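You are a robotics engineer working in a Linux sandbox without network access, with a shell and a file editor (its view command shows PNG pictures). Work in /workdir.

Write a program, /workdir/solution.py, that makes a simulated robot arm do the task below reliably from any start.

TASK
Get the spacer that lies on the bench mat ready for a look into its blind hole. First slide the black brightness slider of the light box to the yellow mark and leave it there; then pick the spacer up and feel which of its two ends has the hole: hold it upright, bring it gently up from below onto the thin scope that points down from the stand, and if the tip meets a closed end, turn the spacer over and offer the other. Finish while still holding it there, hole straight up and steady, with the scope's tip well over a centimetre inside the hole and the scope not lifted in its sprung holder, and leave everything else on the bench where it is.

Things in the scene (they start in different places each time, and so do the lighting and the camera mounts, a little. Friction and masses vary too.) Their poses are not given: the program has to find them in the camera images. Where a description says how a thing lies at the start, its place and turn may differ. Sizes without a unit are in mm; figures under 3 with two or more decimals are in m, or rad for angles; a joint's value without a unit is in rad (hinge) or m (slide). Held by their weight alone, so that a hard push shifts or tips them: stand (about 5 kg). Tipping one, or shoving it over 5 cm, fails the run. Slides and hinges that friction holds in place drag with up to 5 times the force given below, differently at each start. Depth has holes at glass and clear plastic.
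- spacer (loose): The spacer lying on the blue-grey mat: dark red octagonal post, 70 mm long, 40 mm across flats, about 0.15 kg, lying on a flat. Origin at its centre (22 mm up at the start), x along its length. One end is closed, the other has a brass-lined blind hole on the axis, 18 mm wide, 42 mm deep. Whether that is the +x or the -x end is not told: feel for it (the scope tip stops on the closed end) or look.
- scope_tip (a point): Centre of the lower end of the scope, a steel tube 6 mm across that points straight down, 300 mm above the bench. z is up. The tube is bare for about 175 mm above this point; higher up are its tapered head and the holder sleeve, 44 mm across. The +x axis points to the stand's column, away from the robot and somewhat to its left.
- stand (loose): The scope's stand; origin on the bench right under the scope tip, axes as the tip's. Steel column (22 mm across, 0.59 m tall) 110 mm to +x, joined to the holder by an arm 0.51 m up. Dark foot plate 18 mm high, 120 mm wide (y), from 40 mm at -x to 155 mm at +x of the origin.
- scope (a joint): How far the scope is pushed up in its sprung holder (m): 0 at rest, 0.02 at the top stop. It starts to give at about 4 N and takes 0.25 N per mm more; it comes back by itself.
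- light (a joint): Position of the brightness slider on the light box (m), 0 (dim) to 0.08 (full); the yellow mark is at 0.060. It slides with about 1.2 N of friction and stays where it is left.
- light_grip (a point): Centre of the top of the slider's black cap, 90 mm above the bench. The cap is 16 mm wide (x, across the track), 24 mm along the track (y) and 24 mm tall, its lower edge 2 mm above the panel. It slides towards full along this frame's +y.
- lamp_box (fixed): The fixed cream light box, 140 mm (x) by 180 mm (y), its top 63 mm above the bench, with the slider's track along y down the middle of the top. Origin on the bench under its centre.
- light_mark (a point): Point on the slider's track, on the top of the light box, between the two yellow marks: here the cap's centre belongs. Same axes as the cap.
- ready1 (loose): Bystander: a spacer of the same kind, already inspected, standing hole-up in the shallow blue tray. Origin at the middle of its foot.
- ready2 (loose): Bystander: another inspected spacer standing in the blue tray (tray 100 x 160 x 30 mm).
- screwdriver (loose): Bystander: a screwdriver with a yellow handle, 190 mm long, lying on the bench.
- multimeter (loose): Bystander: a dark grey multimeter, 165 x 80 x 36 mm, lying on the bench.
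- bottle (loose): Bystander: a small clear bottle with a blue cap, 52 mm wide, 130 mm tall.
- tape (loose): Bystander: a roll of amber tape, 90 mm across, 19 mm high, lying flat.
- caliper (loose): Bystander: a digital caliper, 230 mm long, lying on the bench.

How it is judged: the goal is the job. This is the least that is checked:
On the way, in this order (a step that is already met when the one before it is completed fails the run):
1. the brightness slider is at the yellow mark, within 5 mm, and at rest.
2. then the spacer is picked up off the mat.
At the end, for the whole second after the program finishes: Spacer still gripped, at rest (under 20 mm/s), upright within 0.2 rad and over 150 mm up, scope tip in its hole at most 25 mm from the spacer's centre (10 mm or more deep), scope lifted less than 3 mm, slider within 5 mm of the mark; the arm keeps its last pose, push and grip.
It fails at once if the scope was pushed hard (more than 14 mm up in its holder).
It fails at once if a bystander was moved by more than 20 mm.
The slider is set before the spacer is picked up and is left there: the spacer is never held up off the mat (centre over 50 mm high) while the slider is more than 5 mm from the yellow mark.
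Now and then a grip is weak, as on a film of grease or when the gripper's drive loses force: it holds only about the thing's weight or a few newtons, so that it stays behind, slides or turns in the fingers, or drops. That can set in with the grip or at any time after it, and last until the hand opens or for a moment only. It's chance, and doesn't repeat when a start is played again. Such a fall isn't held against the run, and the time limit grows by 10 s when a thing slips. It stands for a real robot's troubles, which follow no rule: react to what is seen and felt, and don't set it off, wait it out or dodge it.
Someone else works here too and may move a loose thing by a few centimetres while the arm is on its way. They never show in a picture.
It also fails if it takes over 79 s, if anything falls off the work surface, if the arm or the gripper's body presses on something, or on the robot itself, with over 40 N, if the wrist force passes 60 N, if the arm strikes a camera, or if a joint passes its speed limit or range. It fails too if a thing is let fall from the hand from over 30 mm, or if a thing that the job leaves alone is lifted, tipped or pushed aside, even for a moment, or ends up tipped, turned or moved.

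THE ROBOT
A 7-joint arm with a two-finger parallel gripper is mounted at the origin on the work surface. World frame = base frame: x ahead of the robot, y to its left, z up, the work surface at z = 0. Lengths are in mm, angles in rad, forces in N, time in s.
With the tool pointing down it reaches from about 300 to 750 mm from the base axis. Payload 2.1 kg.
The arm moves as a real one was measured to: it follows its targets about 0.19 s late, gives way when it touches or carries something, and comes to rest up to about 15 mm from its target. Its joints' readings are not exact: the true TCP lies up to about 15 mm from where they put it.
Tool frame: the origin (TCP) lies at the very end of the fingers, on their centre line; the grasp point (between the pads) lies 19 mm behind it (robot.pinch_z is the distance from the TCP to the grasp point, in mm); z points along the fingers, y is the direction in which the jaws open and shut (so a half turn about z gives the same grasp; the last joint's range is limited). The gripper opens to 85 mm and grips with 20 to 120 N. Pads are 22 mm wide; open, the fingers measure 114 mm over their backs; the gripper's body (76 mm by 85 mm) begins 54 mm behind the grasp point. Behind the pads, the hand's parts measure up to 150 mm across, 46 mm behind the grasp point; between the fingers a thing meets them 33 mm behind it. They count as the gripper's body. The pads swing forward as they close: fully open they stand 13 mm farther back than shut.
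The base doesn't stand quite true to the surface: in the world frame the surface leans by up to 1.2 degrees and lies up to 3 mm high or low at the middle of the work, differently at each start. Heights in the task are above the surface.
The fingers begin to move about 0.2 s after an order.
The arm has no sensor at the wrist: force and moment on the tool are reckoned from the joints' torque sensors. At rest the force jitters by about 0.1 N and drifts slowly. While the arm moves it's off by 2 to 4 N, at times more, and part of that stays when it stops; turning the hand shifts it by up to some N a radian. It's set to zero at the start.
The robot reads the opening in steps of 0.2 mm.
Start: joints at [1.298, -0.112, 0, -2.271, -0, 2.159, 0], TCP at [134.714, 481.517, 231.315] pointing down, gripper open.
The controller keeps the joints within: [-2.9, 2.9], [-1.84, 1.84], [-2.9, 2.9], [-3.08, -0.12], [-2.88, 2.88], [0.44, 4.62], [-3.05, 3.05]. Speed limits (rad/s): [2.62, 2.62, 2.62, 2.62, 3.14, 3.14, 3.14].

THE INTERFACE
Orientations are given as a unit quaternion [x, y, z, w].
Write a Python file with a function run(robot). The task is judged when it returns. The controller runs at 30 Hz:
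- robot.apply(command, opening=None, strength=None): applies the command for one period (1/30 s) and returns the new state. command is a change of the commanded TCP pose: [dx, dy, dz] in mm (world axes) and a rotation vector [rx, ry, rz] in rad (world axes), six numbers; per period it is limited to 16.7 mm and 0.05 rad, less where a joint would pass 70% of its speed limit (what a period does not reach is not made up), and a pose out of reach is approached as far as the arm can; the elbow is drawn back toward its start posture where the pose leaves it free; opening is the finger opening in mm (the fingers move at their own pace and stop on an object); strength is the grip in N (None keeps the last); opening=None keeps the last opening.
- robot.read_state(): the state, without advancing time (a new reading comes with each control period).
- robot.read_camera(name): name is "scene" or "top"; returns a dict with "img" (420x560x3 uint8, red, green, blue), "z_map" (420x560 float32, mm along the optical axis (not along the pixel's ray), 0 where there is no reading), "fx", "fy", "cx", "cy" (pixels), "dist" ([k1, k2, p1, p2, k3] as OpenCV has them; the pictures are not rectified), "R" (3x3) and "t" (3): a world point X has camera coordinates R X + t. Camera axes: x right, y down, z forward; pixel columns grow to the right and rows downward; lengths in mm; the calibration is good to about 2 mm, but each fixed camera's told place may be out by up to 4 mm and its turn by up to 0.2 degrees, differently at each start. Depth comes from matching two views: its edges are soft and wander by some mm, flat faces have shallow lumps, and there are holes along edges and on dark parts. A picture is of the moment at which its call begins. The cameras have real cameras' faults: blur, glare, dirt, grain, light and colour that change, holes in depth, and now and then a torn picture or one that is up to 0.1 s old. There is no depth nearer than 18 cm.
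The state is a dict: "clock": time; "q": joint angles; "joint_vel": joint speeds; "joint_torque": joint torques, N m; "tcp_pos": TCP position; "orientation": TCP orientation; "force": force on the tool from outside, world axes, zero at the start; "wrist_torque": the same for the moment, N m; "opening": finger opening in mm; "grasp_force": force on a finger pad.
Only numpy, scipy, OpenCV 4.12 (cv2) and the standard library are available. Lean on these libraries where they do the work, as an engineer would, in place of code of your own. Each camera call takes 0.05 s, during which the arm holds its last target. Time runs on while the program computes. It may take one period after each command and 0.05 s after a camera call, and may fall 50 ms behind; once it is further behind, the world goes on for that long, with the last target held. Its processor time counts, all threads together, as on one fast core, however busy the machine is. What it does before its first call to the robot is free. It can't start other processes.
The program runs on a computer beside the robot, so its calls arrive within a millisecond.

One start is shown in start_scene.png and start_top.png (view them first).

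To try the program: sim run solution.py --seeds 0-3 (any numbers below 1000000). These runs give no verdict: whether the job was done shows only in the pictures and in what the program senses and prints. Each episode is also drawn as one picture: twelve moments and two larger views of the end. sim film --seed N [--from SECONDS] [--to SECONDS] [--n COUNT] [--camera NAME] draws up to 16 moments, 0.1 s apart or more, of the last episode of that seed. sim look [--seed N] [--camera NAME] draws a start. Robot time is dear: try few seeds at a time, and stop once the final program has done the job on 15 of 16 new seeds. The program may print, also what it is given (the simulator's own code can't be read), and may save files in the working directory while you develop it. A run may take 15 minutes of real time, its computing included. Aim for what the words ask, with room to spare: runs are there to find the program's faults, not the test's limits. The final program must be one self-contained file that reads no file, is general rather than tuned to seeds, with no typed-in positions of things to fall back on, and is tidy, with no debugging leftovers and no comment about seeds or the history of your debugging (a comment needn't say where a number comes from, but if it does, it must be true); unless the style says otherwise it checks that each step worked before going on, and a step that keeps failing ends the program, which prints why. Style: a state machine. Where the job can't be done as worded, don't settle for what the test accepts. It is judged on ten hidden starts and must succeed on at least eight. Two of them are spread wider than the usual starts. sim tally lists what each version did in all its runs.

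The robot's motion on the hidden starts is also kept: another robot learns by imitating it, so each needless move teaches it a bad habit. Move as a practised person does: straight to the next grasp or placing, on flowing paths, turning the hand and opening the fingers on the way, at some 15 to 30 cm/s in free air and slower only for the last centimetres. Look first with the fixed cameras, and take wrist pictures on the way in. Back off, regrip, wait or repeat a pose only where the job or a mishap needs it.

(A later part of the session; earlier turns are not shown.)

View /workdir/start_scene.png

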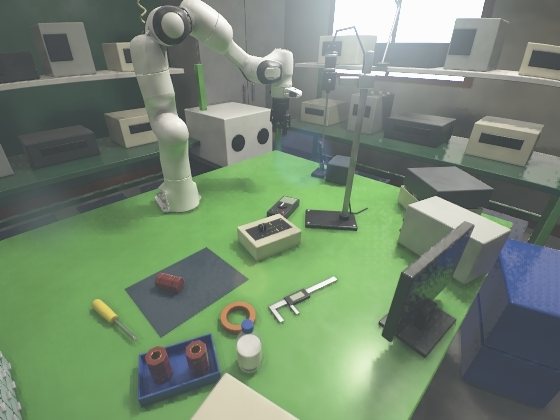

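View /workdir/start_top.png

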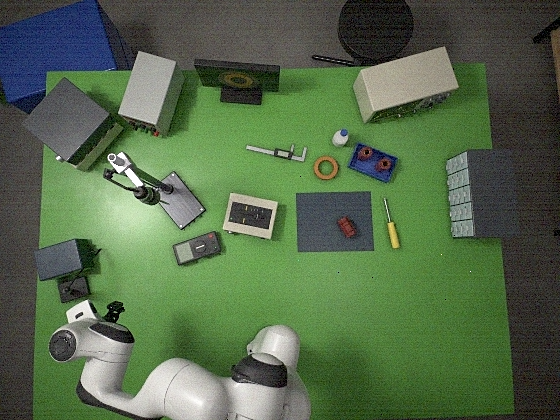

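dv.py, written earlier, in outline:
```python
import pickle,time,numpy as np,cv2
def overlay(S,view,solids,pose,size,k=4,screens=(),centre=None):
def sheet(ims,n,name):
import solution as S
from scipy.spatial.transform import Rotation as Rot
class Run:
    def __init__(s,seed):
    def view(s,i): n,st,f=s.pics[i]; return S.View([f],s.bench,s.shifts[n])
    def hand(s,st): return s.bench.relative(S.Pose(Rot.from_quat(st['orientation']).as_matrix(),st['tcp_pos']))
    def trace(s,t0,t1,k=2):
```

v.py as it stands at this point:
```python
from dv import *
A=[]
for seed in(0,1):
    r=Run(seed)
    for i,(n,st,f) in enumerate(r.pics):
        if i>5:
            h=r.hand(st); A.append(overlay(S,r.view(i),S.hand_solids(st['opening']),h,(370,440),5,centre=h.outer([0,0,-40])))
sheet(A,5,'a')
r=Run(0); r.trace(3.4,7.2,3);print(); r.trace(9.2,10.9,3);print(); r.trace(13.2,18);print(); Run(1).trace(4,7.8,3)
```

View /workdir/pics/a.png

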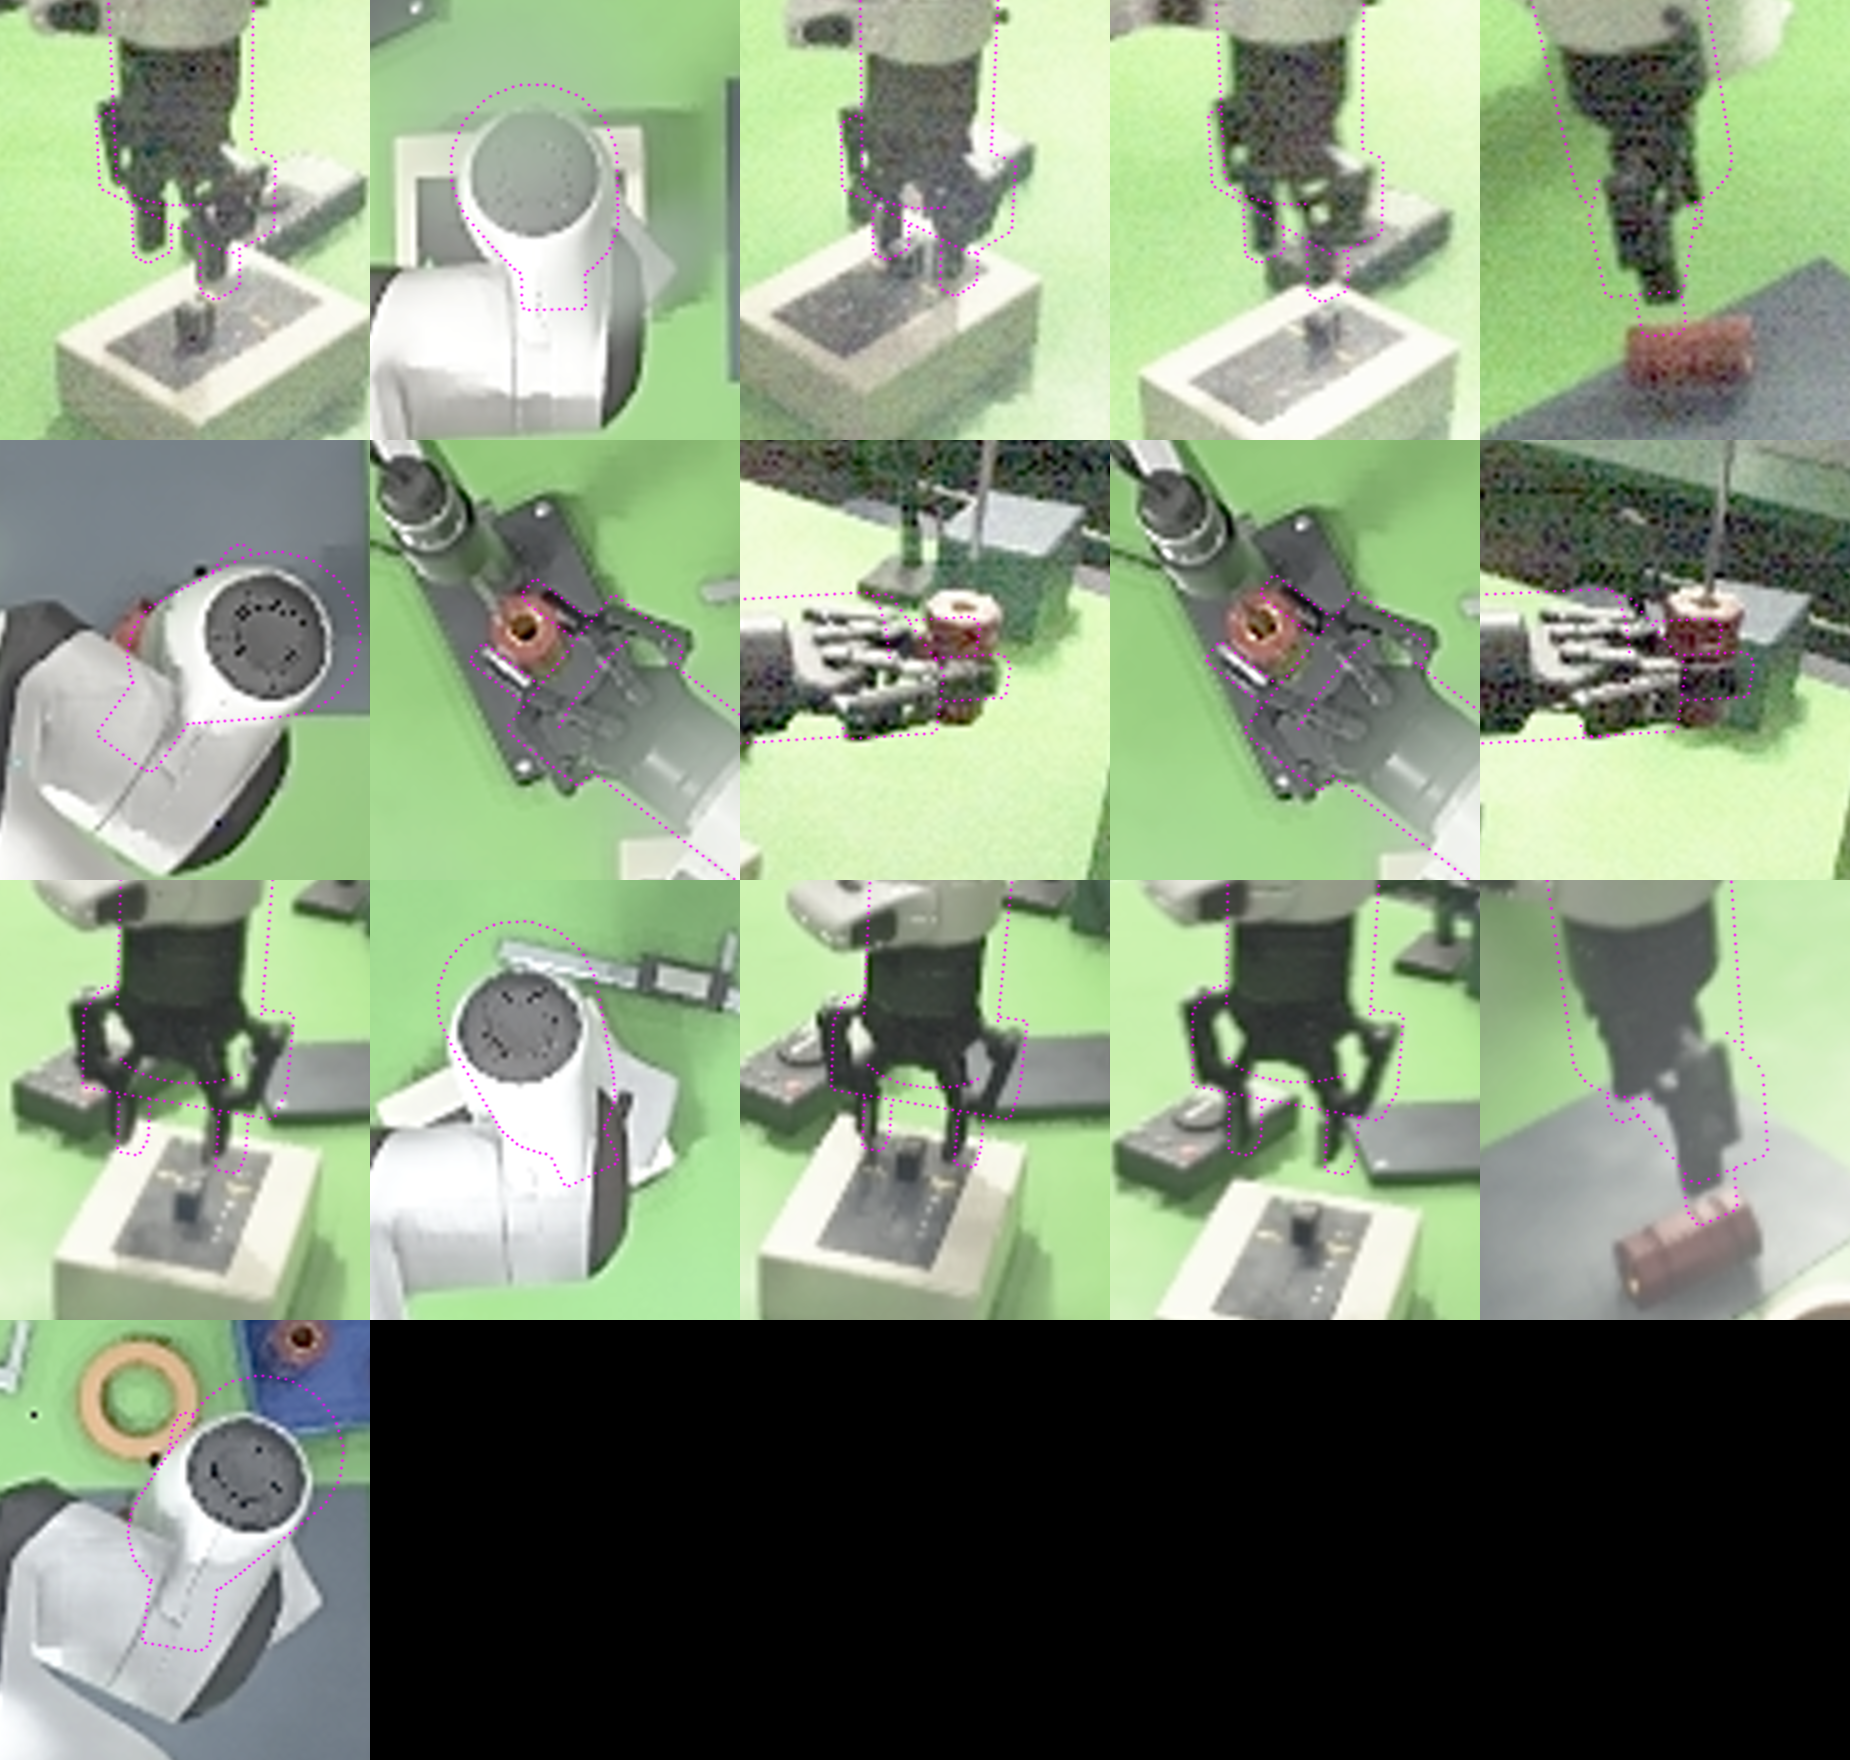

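```bash
cd /workdir; cat > idn.py <<'E'
from dv import *
from scipy.optimize import least_squares
def series():
    log,_=pickle.load(open('data/exp1.pkl','rb'))
    yield np.array([s['clock'] for s,p,q in log]),np.array([p for s,p,q in log]),np.array([s['tcp_pos'] for s,p,q in log]),[(1.5,9),(9,13),(13,21)]
    r=Run(0); yield np.array([l[0]['clock'] for l in r.log]),r.pics[0][1]['tcp_pos']+np.cumsum([l[1][:3] for l in r.log],0),np.array([l[0]['tcp_pos'] for l in r.log]),[(1.5,4.8),(7.3,10),(11.5,17)]
def sim(P,t,u,x0,v0):
    w,z,d,f,b=P; h=1/240; T=np.arange(t[0],t[-1]+h,h); U=np.interp(T-d,t,u)+b; x=x0;v=v0;out=[]
    for uu in U:
        out.append(x); v+=h*(w*w*(uu-x)-2*z*w*v); fr=h*w*w*f; v=np.sign(v)*max(abs(v)-fr,0); x+=h*v
    return np.interp(t,T,out)
for t,u,x,segs in series():
    for a,b in segs:
        m=(t>a)&(t<b)
        for k in range(3):
            tt,uu,xx=t[m],u[m,k],x[m,k]; v0=(xx[1]-xx[0])/(tt[1]-tt[0])
            f=least_squares(lambda P:(sim(P,tt,uu,xx[0],v0)-xx)[8:],[9,.7,.02,2,0],bounds=([2,.1,-.05,0,-15],[30,3,.2,15,15]),diff_step=1e-2,x_scale=[1,.1,.01,.5,.5])
            print((a,b),'xyz'[k],'w,z,d,f,b',f.x,'lag %.3f'%(2*f.x[1]/f.x[0]+f.x[2]),'rms %.1f'%np.sqrt(np.mean(f.fun**2)))
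E
python3 idn.py
```

```text
(1.5, 9) x w,z,d,f,b [ 5.96  0.83 -0.05  2.76 -1.14] lag 0.230 rms 0.3
(1.5, 9) y w,z,d,f,b [ 6.39  0.61 -0.05  0.    0.38] lag 0.143 rms 1.1
(1.5, 9) z w,z,d,f,b [ 3.88  0.6  -0.05  2.15 -3.13] lag 0.262 rms 0.9
(9, 13) x w,z,d,f,b [ 4.95  0.46 -0.05 13.42 -5.15] lag 0.137 rms 1.4
(9, 13) y w,z,d,f,b [ 6.39  0.5  -0.02  6.55  0.02] lag 0.136 rms 0.7
(9, 13) z w,z,d,f,b [  7.89   0.49  -0.05  11.03 -14.56] lag 0.075 rms 1.0
(13, 21) x w,z,d,f,b [27.7   3.   -0.05  2.06 -1.41] lag 0.167 rms 1.2
(13, 21) y w,z,d,f,b [8.8  0.58 0.05 1.88 0.94] lag 0.183 rms 0.9
(13, 21) z w,z,d,f,b [12.45  0.48 -0.05  4.   -2.25] lag 0.028 rms 2.5
(1.5, 4.8) x w,z,d,f,b [28.76  3.   -0.05  4.23 -2.82] lag 0.159 rms 3.0
(1.5, 4.8) y w,z,d,f,b [ 5.89  0.54  0.    0.47 -1.13] lag 0.189 rms 0.5
(1.5, 4.8) z w,z,d,f,b [30.    2.    0.13  0.42 -2.79] lag 0.265 rms 1.6
(7.3, 10) x w,z,d,f,b [ 3.78  0.32 -0.02  3.84 -3.4 ] lag 0.149 rms 1.9
(7.3, 10) y w,z,d,f,b [ 9.36  0.82 -0.    0.    4.46] lag 0.170 rms 0.7
(7.3, 10) z w,z,d,f,b [30.    1.65  0.15  2.37 -4.02] lag 0.255 rms 1.6
(11.5, 17) x w,z,d,f,b [20.5   3.   -0.05  3.11  0.86] lag 0.243 rms 2.2
(11.5, 17) y w,z,d,f,b [ 7.07  0.69 -0.02  0.    0.5 ] lag 0.179 rms 1.0
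(11.5, 17) z w,z,d,f,b [ 5.7   0.56 -0.05  0.   -7.76] lag 0.147 rms 2.9
```

```bash
cd /workdir; cat > tune.py <<'E'
import numpy as np, itertools
np.set_printoptions(precision=2,suppress=True,linewidth=200)
PL=np.array([[6,.58,1,2],[6,.6,4,-3],[5,.6,3,4],[9,.85,3,-2],[16,1.6,4,3],[6,.6,7,0],[7,.5,2,0]]).T
def sim(kp,kd,ki,ka,kf,moves,nd=1):
    w,z,f,b=PL; n=len(w); x=np.zeros(n);v=x*0;I=-b.copy();l0=l1=0;e=x*0;de=x*0;Q=[I.copy()]*nd;E=[];tau=.088
    for i in range(int(moves[-1][0]*30)+60):
        t=i/30; r=sum(d*(1-np.cos(np.pi*np.clip((t-s)/T,0,1)))/2 for s,T,d in moves)
        vel=(l0-l1)/tau; acc=(r-2*l0+l1)/tau**2
        Q.append(r+ka*acc+kf*np.tanh((r-l0)/tau/12)+kp*e+kd*de+I); u=Q.pop(0)+b
        for k in range(8):
            v=v+(w*w*(u-x)-2*z*w*v)/240; v=np.sign(v)*np.maximum(abs(v)-w*w*f/240,0); x=x+v/240
        for k in range(2): l0+=(r-l0)/60/tau; l1+=(l0-l1)/60/tau
        e2=l1-x; de=(e2-e)*30; e=e2; I=I+ki/30*(e-np.clip(e,-.3,.3))/(1+(vel/100)**2); E.append((e,abs(vel)<40))
    e=np.array([a for a,_ in E]); slow=np.array([s for _,s in E])
    return np.sqrt((e[slow]**2).mean()),abs(e[slow]).max(),abs(e).max()
mv=[(0,2.5,450),(2.6,.7,-40),(4,.6,6),(4.8,1.7,30),(7,.8,-60),(8,.5,3)]
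res=[]
for g in itertools.product((0,.5,1,1.5,2),(0,.05,.1,.15),(1.5,3,5),(0,.01,.02),(0,2,3)):
    a=np.array([sim(*g,mv,nd) for nd in(0,1)]); res.append((a[:,0].mean(),g,a.ravel()))
res.sort(key=lambda r:r[0])
for r in res[:8]+[r for r in res if r[1][0]==1][:6]+[r for r in res if r[1]==(0,0,3,0,0)]: print(r[1],r[2])
E
python3 tune.py
cat > v.py <<'E'
from dv import *
r=Run(0); p=np.array([l[0]['tcp_pos'] for l in r.log]); print(np.diff(p[145:160],axis=0))
for seed in(0,1):
    r=Run(seed)
    for i,(n,st,f) in enumerate(r.pics):
        if i>5 and n=='top' and st['clock']<12:
            h=r.hand(st); v=r.view(i); P=h.local(v.layer(h.p[2]+330,h.p[2]+400)); m=np.hypot(P[:,0],P[:,1])<22; print(seed,np.median(P[m],0),P[m,2].std(),m.sum())
E
python3 v.py
```

```text
(2, 0.15, 1.5, 0.01, 3) [0.85 2.82 4.96 0.96 4.48 7.68]
(2, 0.1, 1.5, 0.01, 3) [0.85 2.86 4.94 0.97 4.67 7.69]
(2, 0.05, 1.5, 0.01, 3) [0.86 3.09 4.9  0.98 4.86 7.71]
(2, 0.15, 5, 0.02, 3) [0.94 3.85 5.62 0.91 3.63 4.51]
(2, 0.15, 1.5, 0.02, 3) [0.94 3.19 7.04 0.91 2.96 4.56]
(2, 0.15, 3, 0.02, 3) [0.94 3.75 6.37 0.92 3.38 4.34]
(2, 0.15, 5, 0.02, 2) [0.93 3.31 5.48 0.94 3.97 4.96]
(2, 0.1, 5, 0.02, 3) [0.95 3.82 5.58 0.92 3.82 4.96]
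(1, 0.15, 1.5, 0.01, 3) [ 1.18  4.22  7.19  1.34  6.45 11.03]
(1, 0.1, 1.5, 0.01, 3) [ 1.18  4.28  7.2   1.35  6.57 11.01]
(1, 0.15, 5, 0.02, 2) [1.29 5.08 7.31 1.25 4.72 5.93]
(1, 0.15, 5, 0.02, 3) [1.32 5.5  7.44 1.21 4.79 5.22]
(1, 0.05, 1.5, 0.01, 3) [ 1.17  4.26  7.22  1.38  6.67 10.91]
(1, 0.1, 5, 0.02, 2) [1.29 5.2  7.22 1.26 4.89 6.48]
(0, 0, 3, 0, 0) [ 4.08 17.19 20.38  5.82 22.86 26.77]
[[ 0.    0.03  0.  ]
 [ 0.01  0.03  0.  ]
 [ 0.    0.04  0.  ]
 [ 0.01  0.07  0.  ]
 [-0.    0.24  0.01]
 [-0.01  0.52  0.01]
 [-0.02  0.87  0.01]
 [-0.04  1.23  0.02]
 [-0.04  1.57  0.02]
 [-0.05  1.88  0.02]
 [-0.06  2.17  0.03]
 [-0.06  2.4   0.03]
 [-0.08  2.58  0.03]
 [-0.08  2.7   0.04]]
0 [   1.13    0.45 -349.1 ] 4.0922569374382265 206
0 [  -0.37   -0.08 -345.57] 3.8761019579908877 202
1 [  -1.94    2.23 -343.18] 4.058095612167947 165
1 [  -0.41    1.26 -346.11] 4.373972163730552 169
```

```bash
cd /workdir; cat > v.py <<'E'
from dv import *
def model(op):
    b=13*(op/85)**3; p=op/2
    return [S.block(-11,11,p,p+8,-b-38,-b),S.block(-11,11,-p-8,-p,-b-38,-b),S.post(75,-150,-108),S.post(86,-200,-150)]
CAP=[S.post(62,-349,-348)]
A=[]
for seed in(0,1):
    r=Run(seed); print(r.box.p,r.bench.p,r.bench.outer([450,0,0]))
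    for i in(6,10):
        st=r.pics[i][1]; h=r.hand(st); sc=r.view(i); tp=r.view(i+1); h2=r.hand(r.pics[i+1][1])
        c,sh=S.fit_outline([tp],CAP,h2,(10,10,.01,1e-4,1e-4,1e-4),(5,3,2),spacing=5); print(seed,'cap',c.p-h2.p,sh)
        A.append(overlay(S,tp,CAP,c,(300,700),7))
        g=S.Pose(h.R,h.p+c.p-h2.p)
        f,sh=S.fit_outline([sc],model(st['opening']),g,(3,3,6,.005,.005,.005),(4,2,1.5),spacing=5); print('   hand',f.p-h.p,sh)
        A.append(overlay(S,sc,model(st['opening']),f,(600,700),7))
sheet(A[1::2],2,'a');sheet(A[::2],4,'b')
E
python3 v.py; sim film --seed 1 --from 4.4 --to 7.6 --n 4
```

View /workdir/pics/a.png

View /workdir/pics/b.png

```text
[441.24  52.59  -1.25] [0.   0.   6.43] [450.     0.01   5.48]
0 cap [-2.44  1.49  0.  ] 0.4
   hand [-5.22  0.36 -1.51] 0.5921052631578947
0 cap [-0.02  0.82  0.  ] 0.7
   hand [-0.58  1.76  2.37] 0.631578947368421
[535.9   87.52  -2.06] [0.   0.   6.68] [449.93   0.    -1.1 ]
1 cap [-9.13  1.26 -0.  ] 0.82
   hand [-9.56  0.18 -3.35] 0.436241610738255
1 cap [-7.65  5.45  0.1 ] 0.8
   hand [-8.17  4.06 -4.62] 0.31543624161073824
picture: /workdir/pics/part_0_1.png
```

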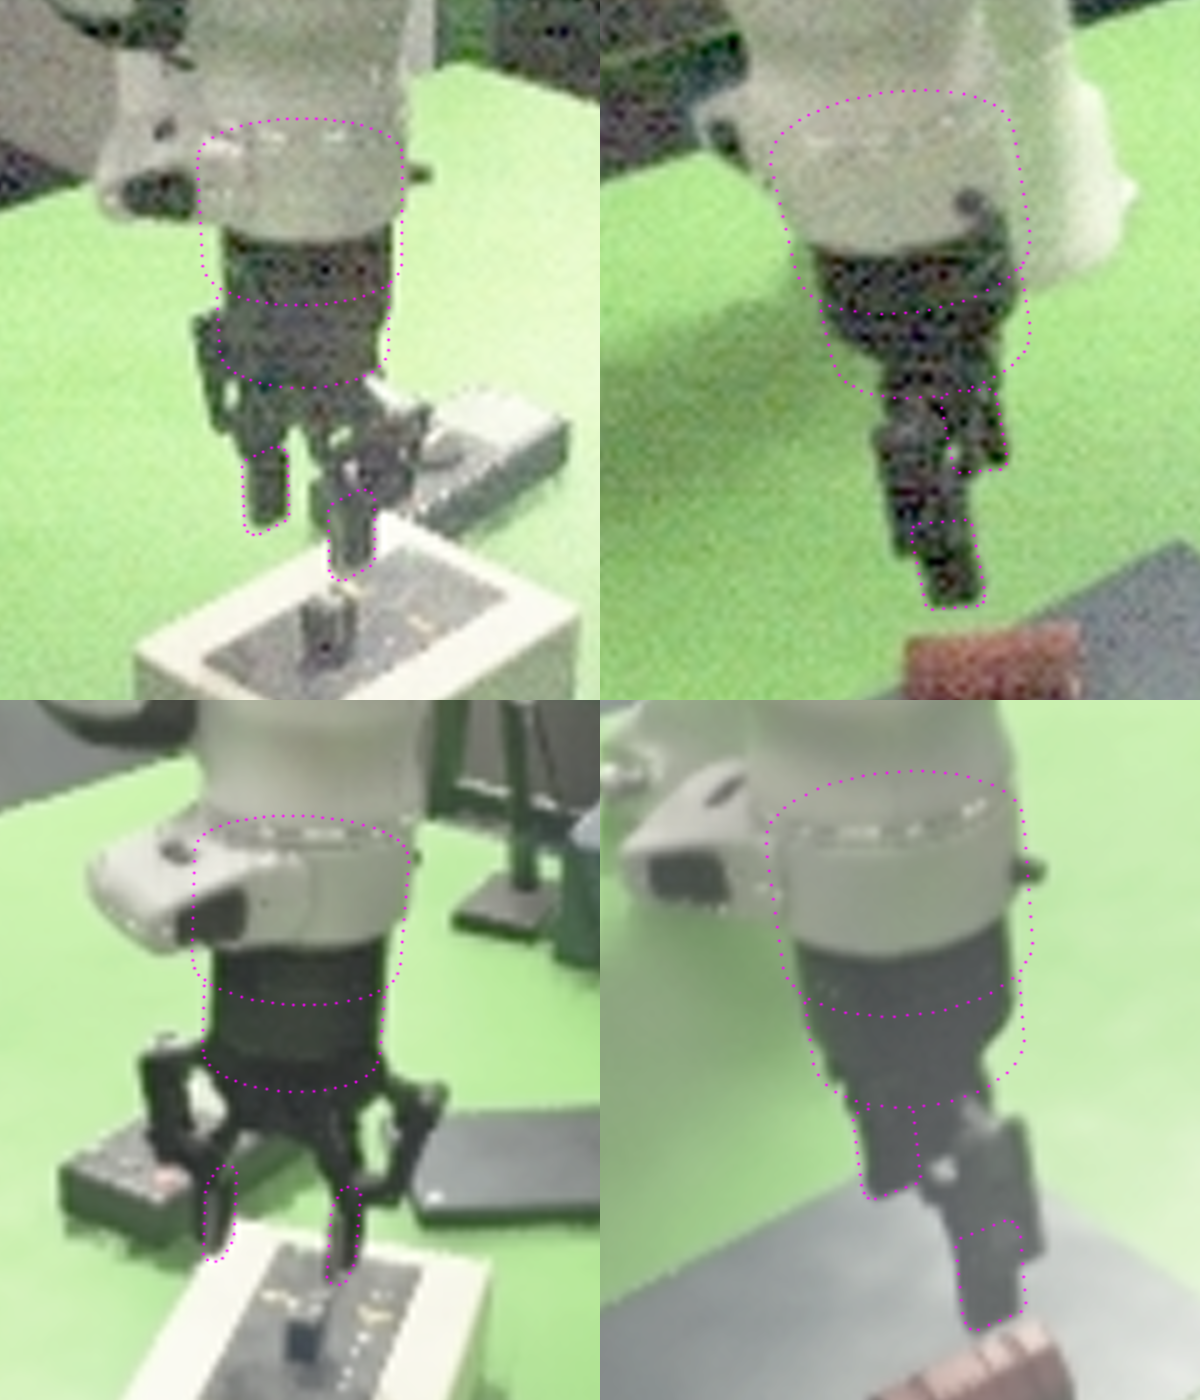

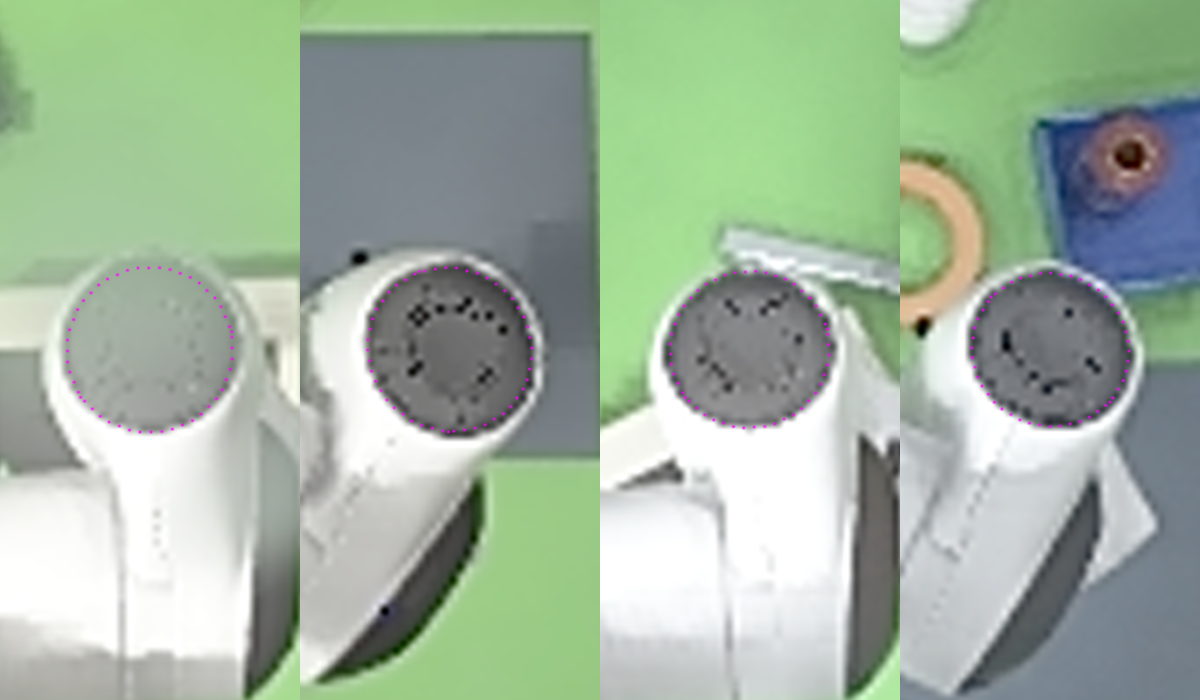

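```bash
cd /workdir; cat > v.py <<'E'
from dv import *
def model(op):
    b=346-13*(op/85)**3; p=op/2
    return [S.block(-11,11,p,p+7,b-30,b),S.block(-11,11,-p-7,-p,b-30,b),S.post(75,173,208),S.post(88,140,173)]
CAP=[S.post(63.5,0,1)]
A=[]
for seed in(0,1):
    r=Run(seed)
    for i in(6,10):
        st=r.pics[i][1]; h=r.hand(st).child((0,0,-346)); sc=r.view(i); tp=r.view(i+1); h2=r.hand(r.pics[i+1][1]).child((0,0,-346))
        c,sh=S.fit_outline([tp],CAP,h2,(10,10,.01,1e-4,1e-4,1e-4),(5,3,2),spacing=5); print(seed,'cap',c.p-h2.p,sh)
        g=S.Pose(h.R,h.p+c.p-h2.p)
        f,sh=S.fit_outline([sc],model(st['opening']),g,(1,1,8,.008,.008,.005),(4,2,1.5),spacing=5); print('   hand',f.outer((0,0,346))-h.outer((0,0,346)),sh, 'plane top',np.median(tp.layer(-15,15)[:,2]),np.median(sc.layer(-15,15)[:,2]))
        A.append(overlay(S,sc,model(st['opening']),f,(450,700),7))
sheet(A,4,'a')
E
python3 v.py
```

View /workdir/pics/a.png

View /workdir/pics/part_0_1.png

```text
0 cap [-1.16  1.45  0.  ] 0.86
   hand [-1.89 -2.16  5.25] 0.841726618705036 plane top -4.988894158827748 3.4431346353582057
0 cap [-0.1   0.16  0.  ] 0.88
   hand [2.28 0.74 5.74] 0.6739130434782609 plane top -4.878314076576316 3.424884426950996
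1 cap [-8.63  1.53 -0.01] 0.9
   hand [-9.42 -0.94 -0.39] 0.5144927536231884 plane top -0.8917325688622668 3.915286579828148
1 cap [-7.21  4.93  0.09] 0.98
   hand [-5.23  0.46 -1.13] 0.39705882352941174 plane top -1.2510674086702238 3.9432674022170886
```

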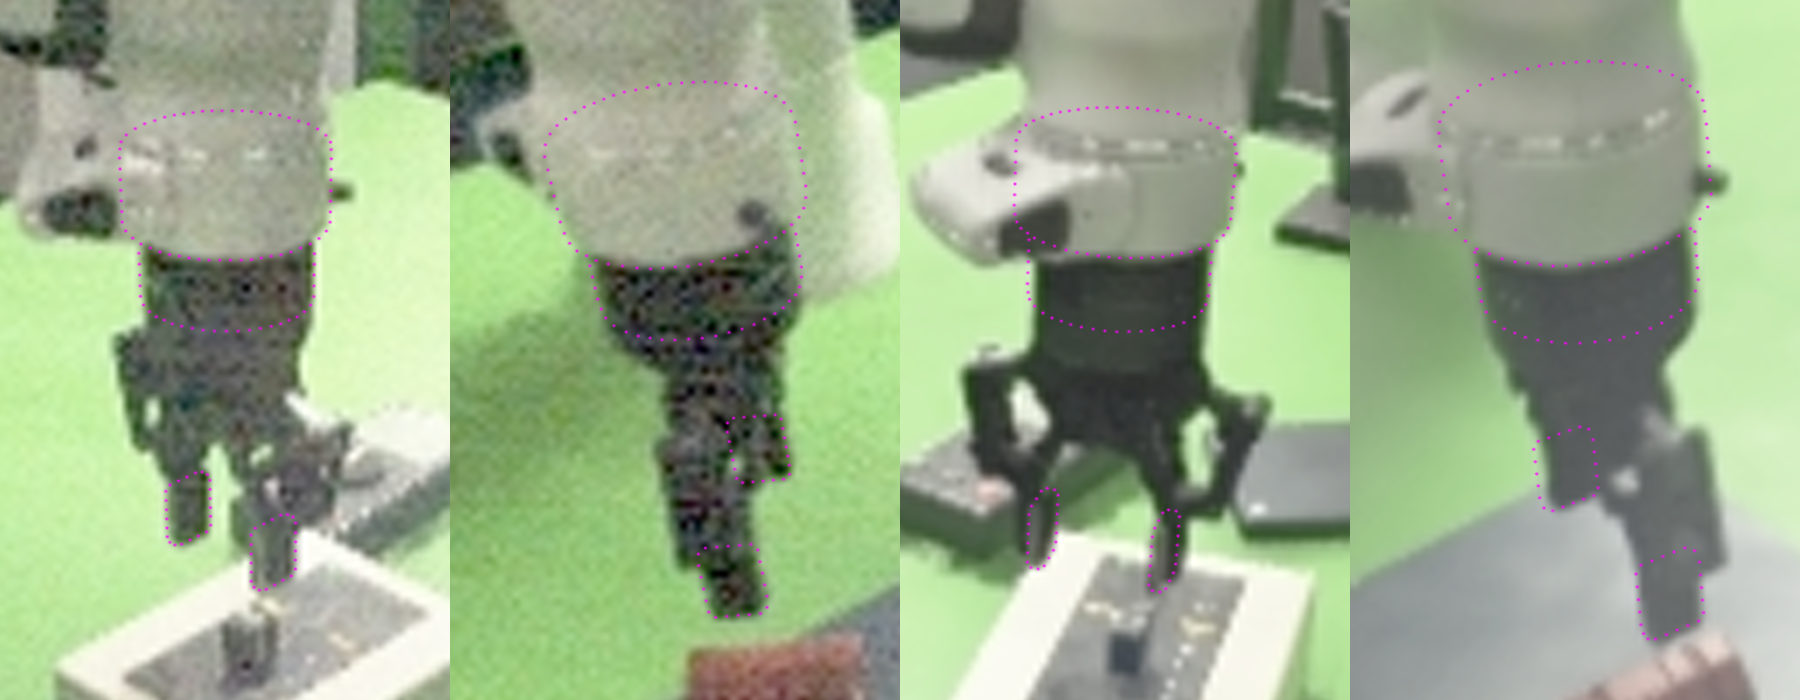

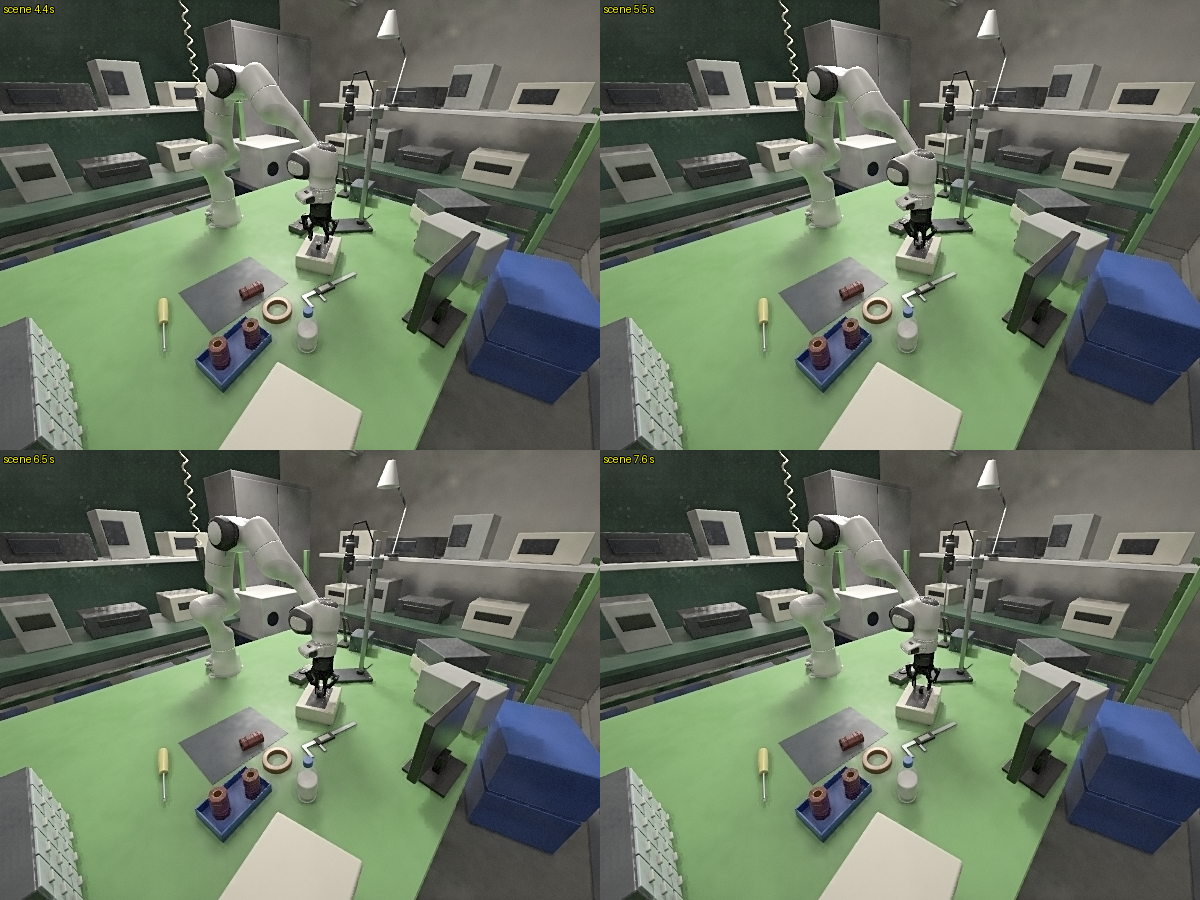

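```bash
cd /workdir; cat > v.py <<'E'
from dv import *
r=Run(1); r.trace(4.5,4.9,1)
A=[]
for i in(6,8):
    st=r.pics[i][1]; h=r.hand(st); sc=r.view(i); print(st['clock'],r.box.local(h.p),st['opening'],st['q'])
    A.append(overlay(S,sc,S.BOX+[S.block(-8,8,(-21 if i==6 else 23)-12,(-21 if i==6 else 23)+12,66,90)],r.box,(800,900),10,centre=h.p+[0,0,40]))
    P=r.box.local(sc.layer(100,400)); hh=r.box.relative(h); Q=hh.local(P); m=(Q[:,2]<-178)&(Q[:,2]>-205)&(np.hypot(Q[:,0],Q[:,1])<60)&(Q[:,0]<20)
    from scipy.optimize import least_squares
    print('flange by depth',least_squares(lambda c:np.hypot(*(P[m,:2]-c).T)-44,hh.p[:2],loss='cauchy',f_scale=3).x-hh.outer((0,0,-190))[:2])
    for v in(sc,r.view(1),r.view(4)):
        P=r.box.local(v.layer(45,80)); m=(abs(P[:,0])<60)&(abs(P[:,1])<80); print('box top',np.median(P[m,2]))
sheet(A,2,'a')
E
python3 v.py
```

View /workdir/pics/a.png

```text
4.50 [548.7  69.8  86.6] e [-3.9 -1.2 -6.3] [ 0.3 -0.4  0.9] tr [ 5.9  3.7 -5.3] F [-6.9  4.9 -0. ] 50.0 0
4.53 [548.4  69.8  83.3] e [-3.6 -1.2 -5.1] [ 0.3 -0.4  0.9] tr [ 5.7  3.7 -5.7] F [-7.6  5.5 -1.1] 50.0 0
4.57 [548.   69.7  80. ] e [-3.3 -1.2 -3.6] [ 0.4 -0.5  0.9] tr [ 5.4  3.6 -6. ] F [-6.8  6.1 -1. ] 50.0 0
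4.60 [547.7  69.6  76.9] e [-3.  -1.1 -2. ] [ 0.4 -0.5  0.9] tr [ 5.2  3.5 -6.1] F [-7.5  5.7 -0.1] 50.0 0
4.63 [547.4  69.5  74.1] e [-2.6 -1.  -0.2] [ 0.4 -0.5  0.9] tr [ 5.   3.5 -6.1] F [-7.6  5.5  0. ] 50.0 0
4.67 [547.1  69.4  71.7] e [-2.3 -0.9  1.6] [ 0.4 -0.5  0.9] tr [ 4.8  3.4 -6. ] F [-8.2  6.1  3.4] 50.0 3
4.70 [547.4  69.6  71.6] e [-2.  -0.8  3.3] [ 0.4 -0.6  0.9] tr [ 4.6  3.4 -5.7] F [-14.1   2.4   8. ] 50.0 4
4.73 [547.5  69.5  72. ] e [-2.3 -1.   2.8] [ 0.4 -0.5  0.9] tr [ 4.4  3.3 -5.4] F [-7.8  6.   1. ] 50.0 0
4.77 [547.8  69.4  71.9] e [-2.4 -0.9  2. ] [ 0.3 -0.4  1. ] tr [ 4.2  3.2 -5.3] F [-7.4  6.4  0.6] 50.0 0
4.80 [547.8  69.3  71.5] e [-2.7 -0.8  1.8] [ 0.3 -0.4  1. ] tr [ 4.   3.2 -5.1] F [-7.8  6.7  4.1] 50.0 2
4.83 [547.8  69.4  71.5] e [-2.7 -0.7  1.9] [ 0.2 -0.3  1. ] tr [ 3.7  3.1 -5. ] F [-9.7  5.1  6. ] 50.0 3
4.87 [549.   69.8  71.9] e [-2.8 -0.8  1.8] [ 0.2 -0.3  1. ] tr [ 3.5  3.1 -4.8] F [-4.7  6.8  3.6] 46.4 1
4.90 [550.6  70.5  72.4] e [-4.  -1.2  1.3] [ 0.1 -0.1  1. ] tr [ 3.1  3.  -4.7] F [-4.2  7.4  4.6] 41.8 2
3.7667 [ -5.45 -26.78 114.46] 49.980000000000004 [ 0.37  0.22 -0.26 -2.2   0.08  2.39  1.19]
flange by depth [-7.29 -5.96]
box top 68.81964908679225
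box top 64.85743798930649
box top 69.61269549435667
7.7 [ 3.34 41.03 76.1 ] 49.980000000000004 [ 0.26  0.27 -0.03 -2.23  0.05  2.47  1.29]
flange by depth [-11.07  -4.61]
box top 69.19200298185332
box top 64.85743798930649
box top 69.61269549435667
```

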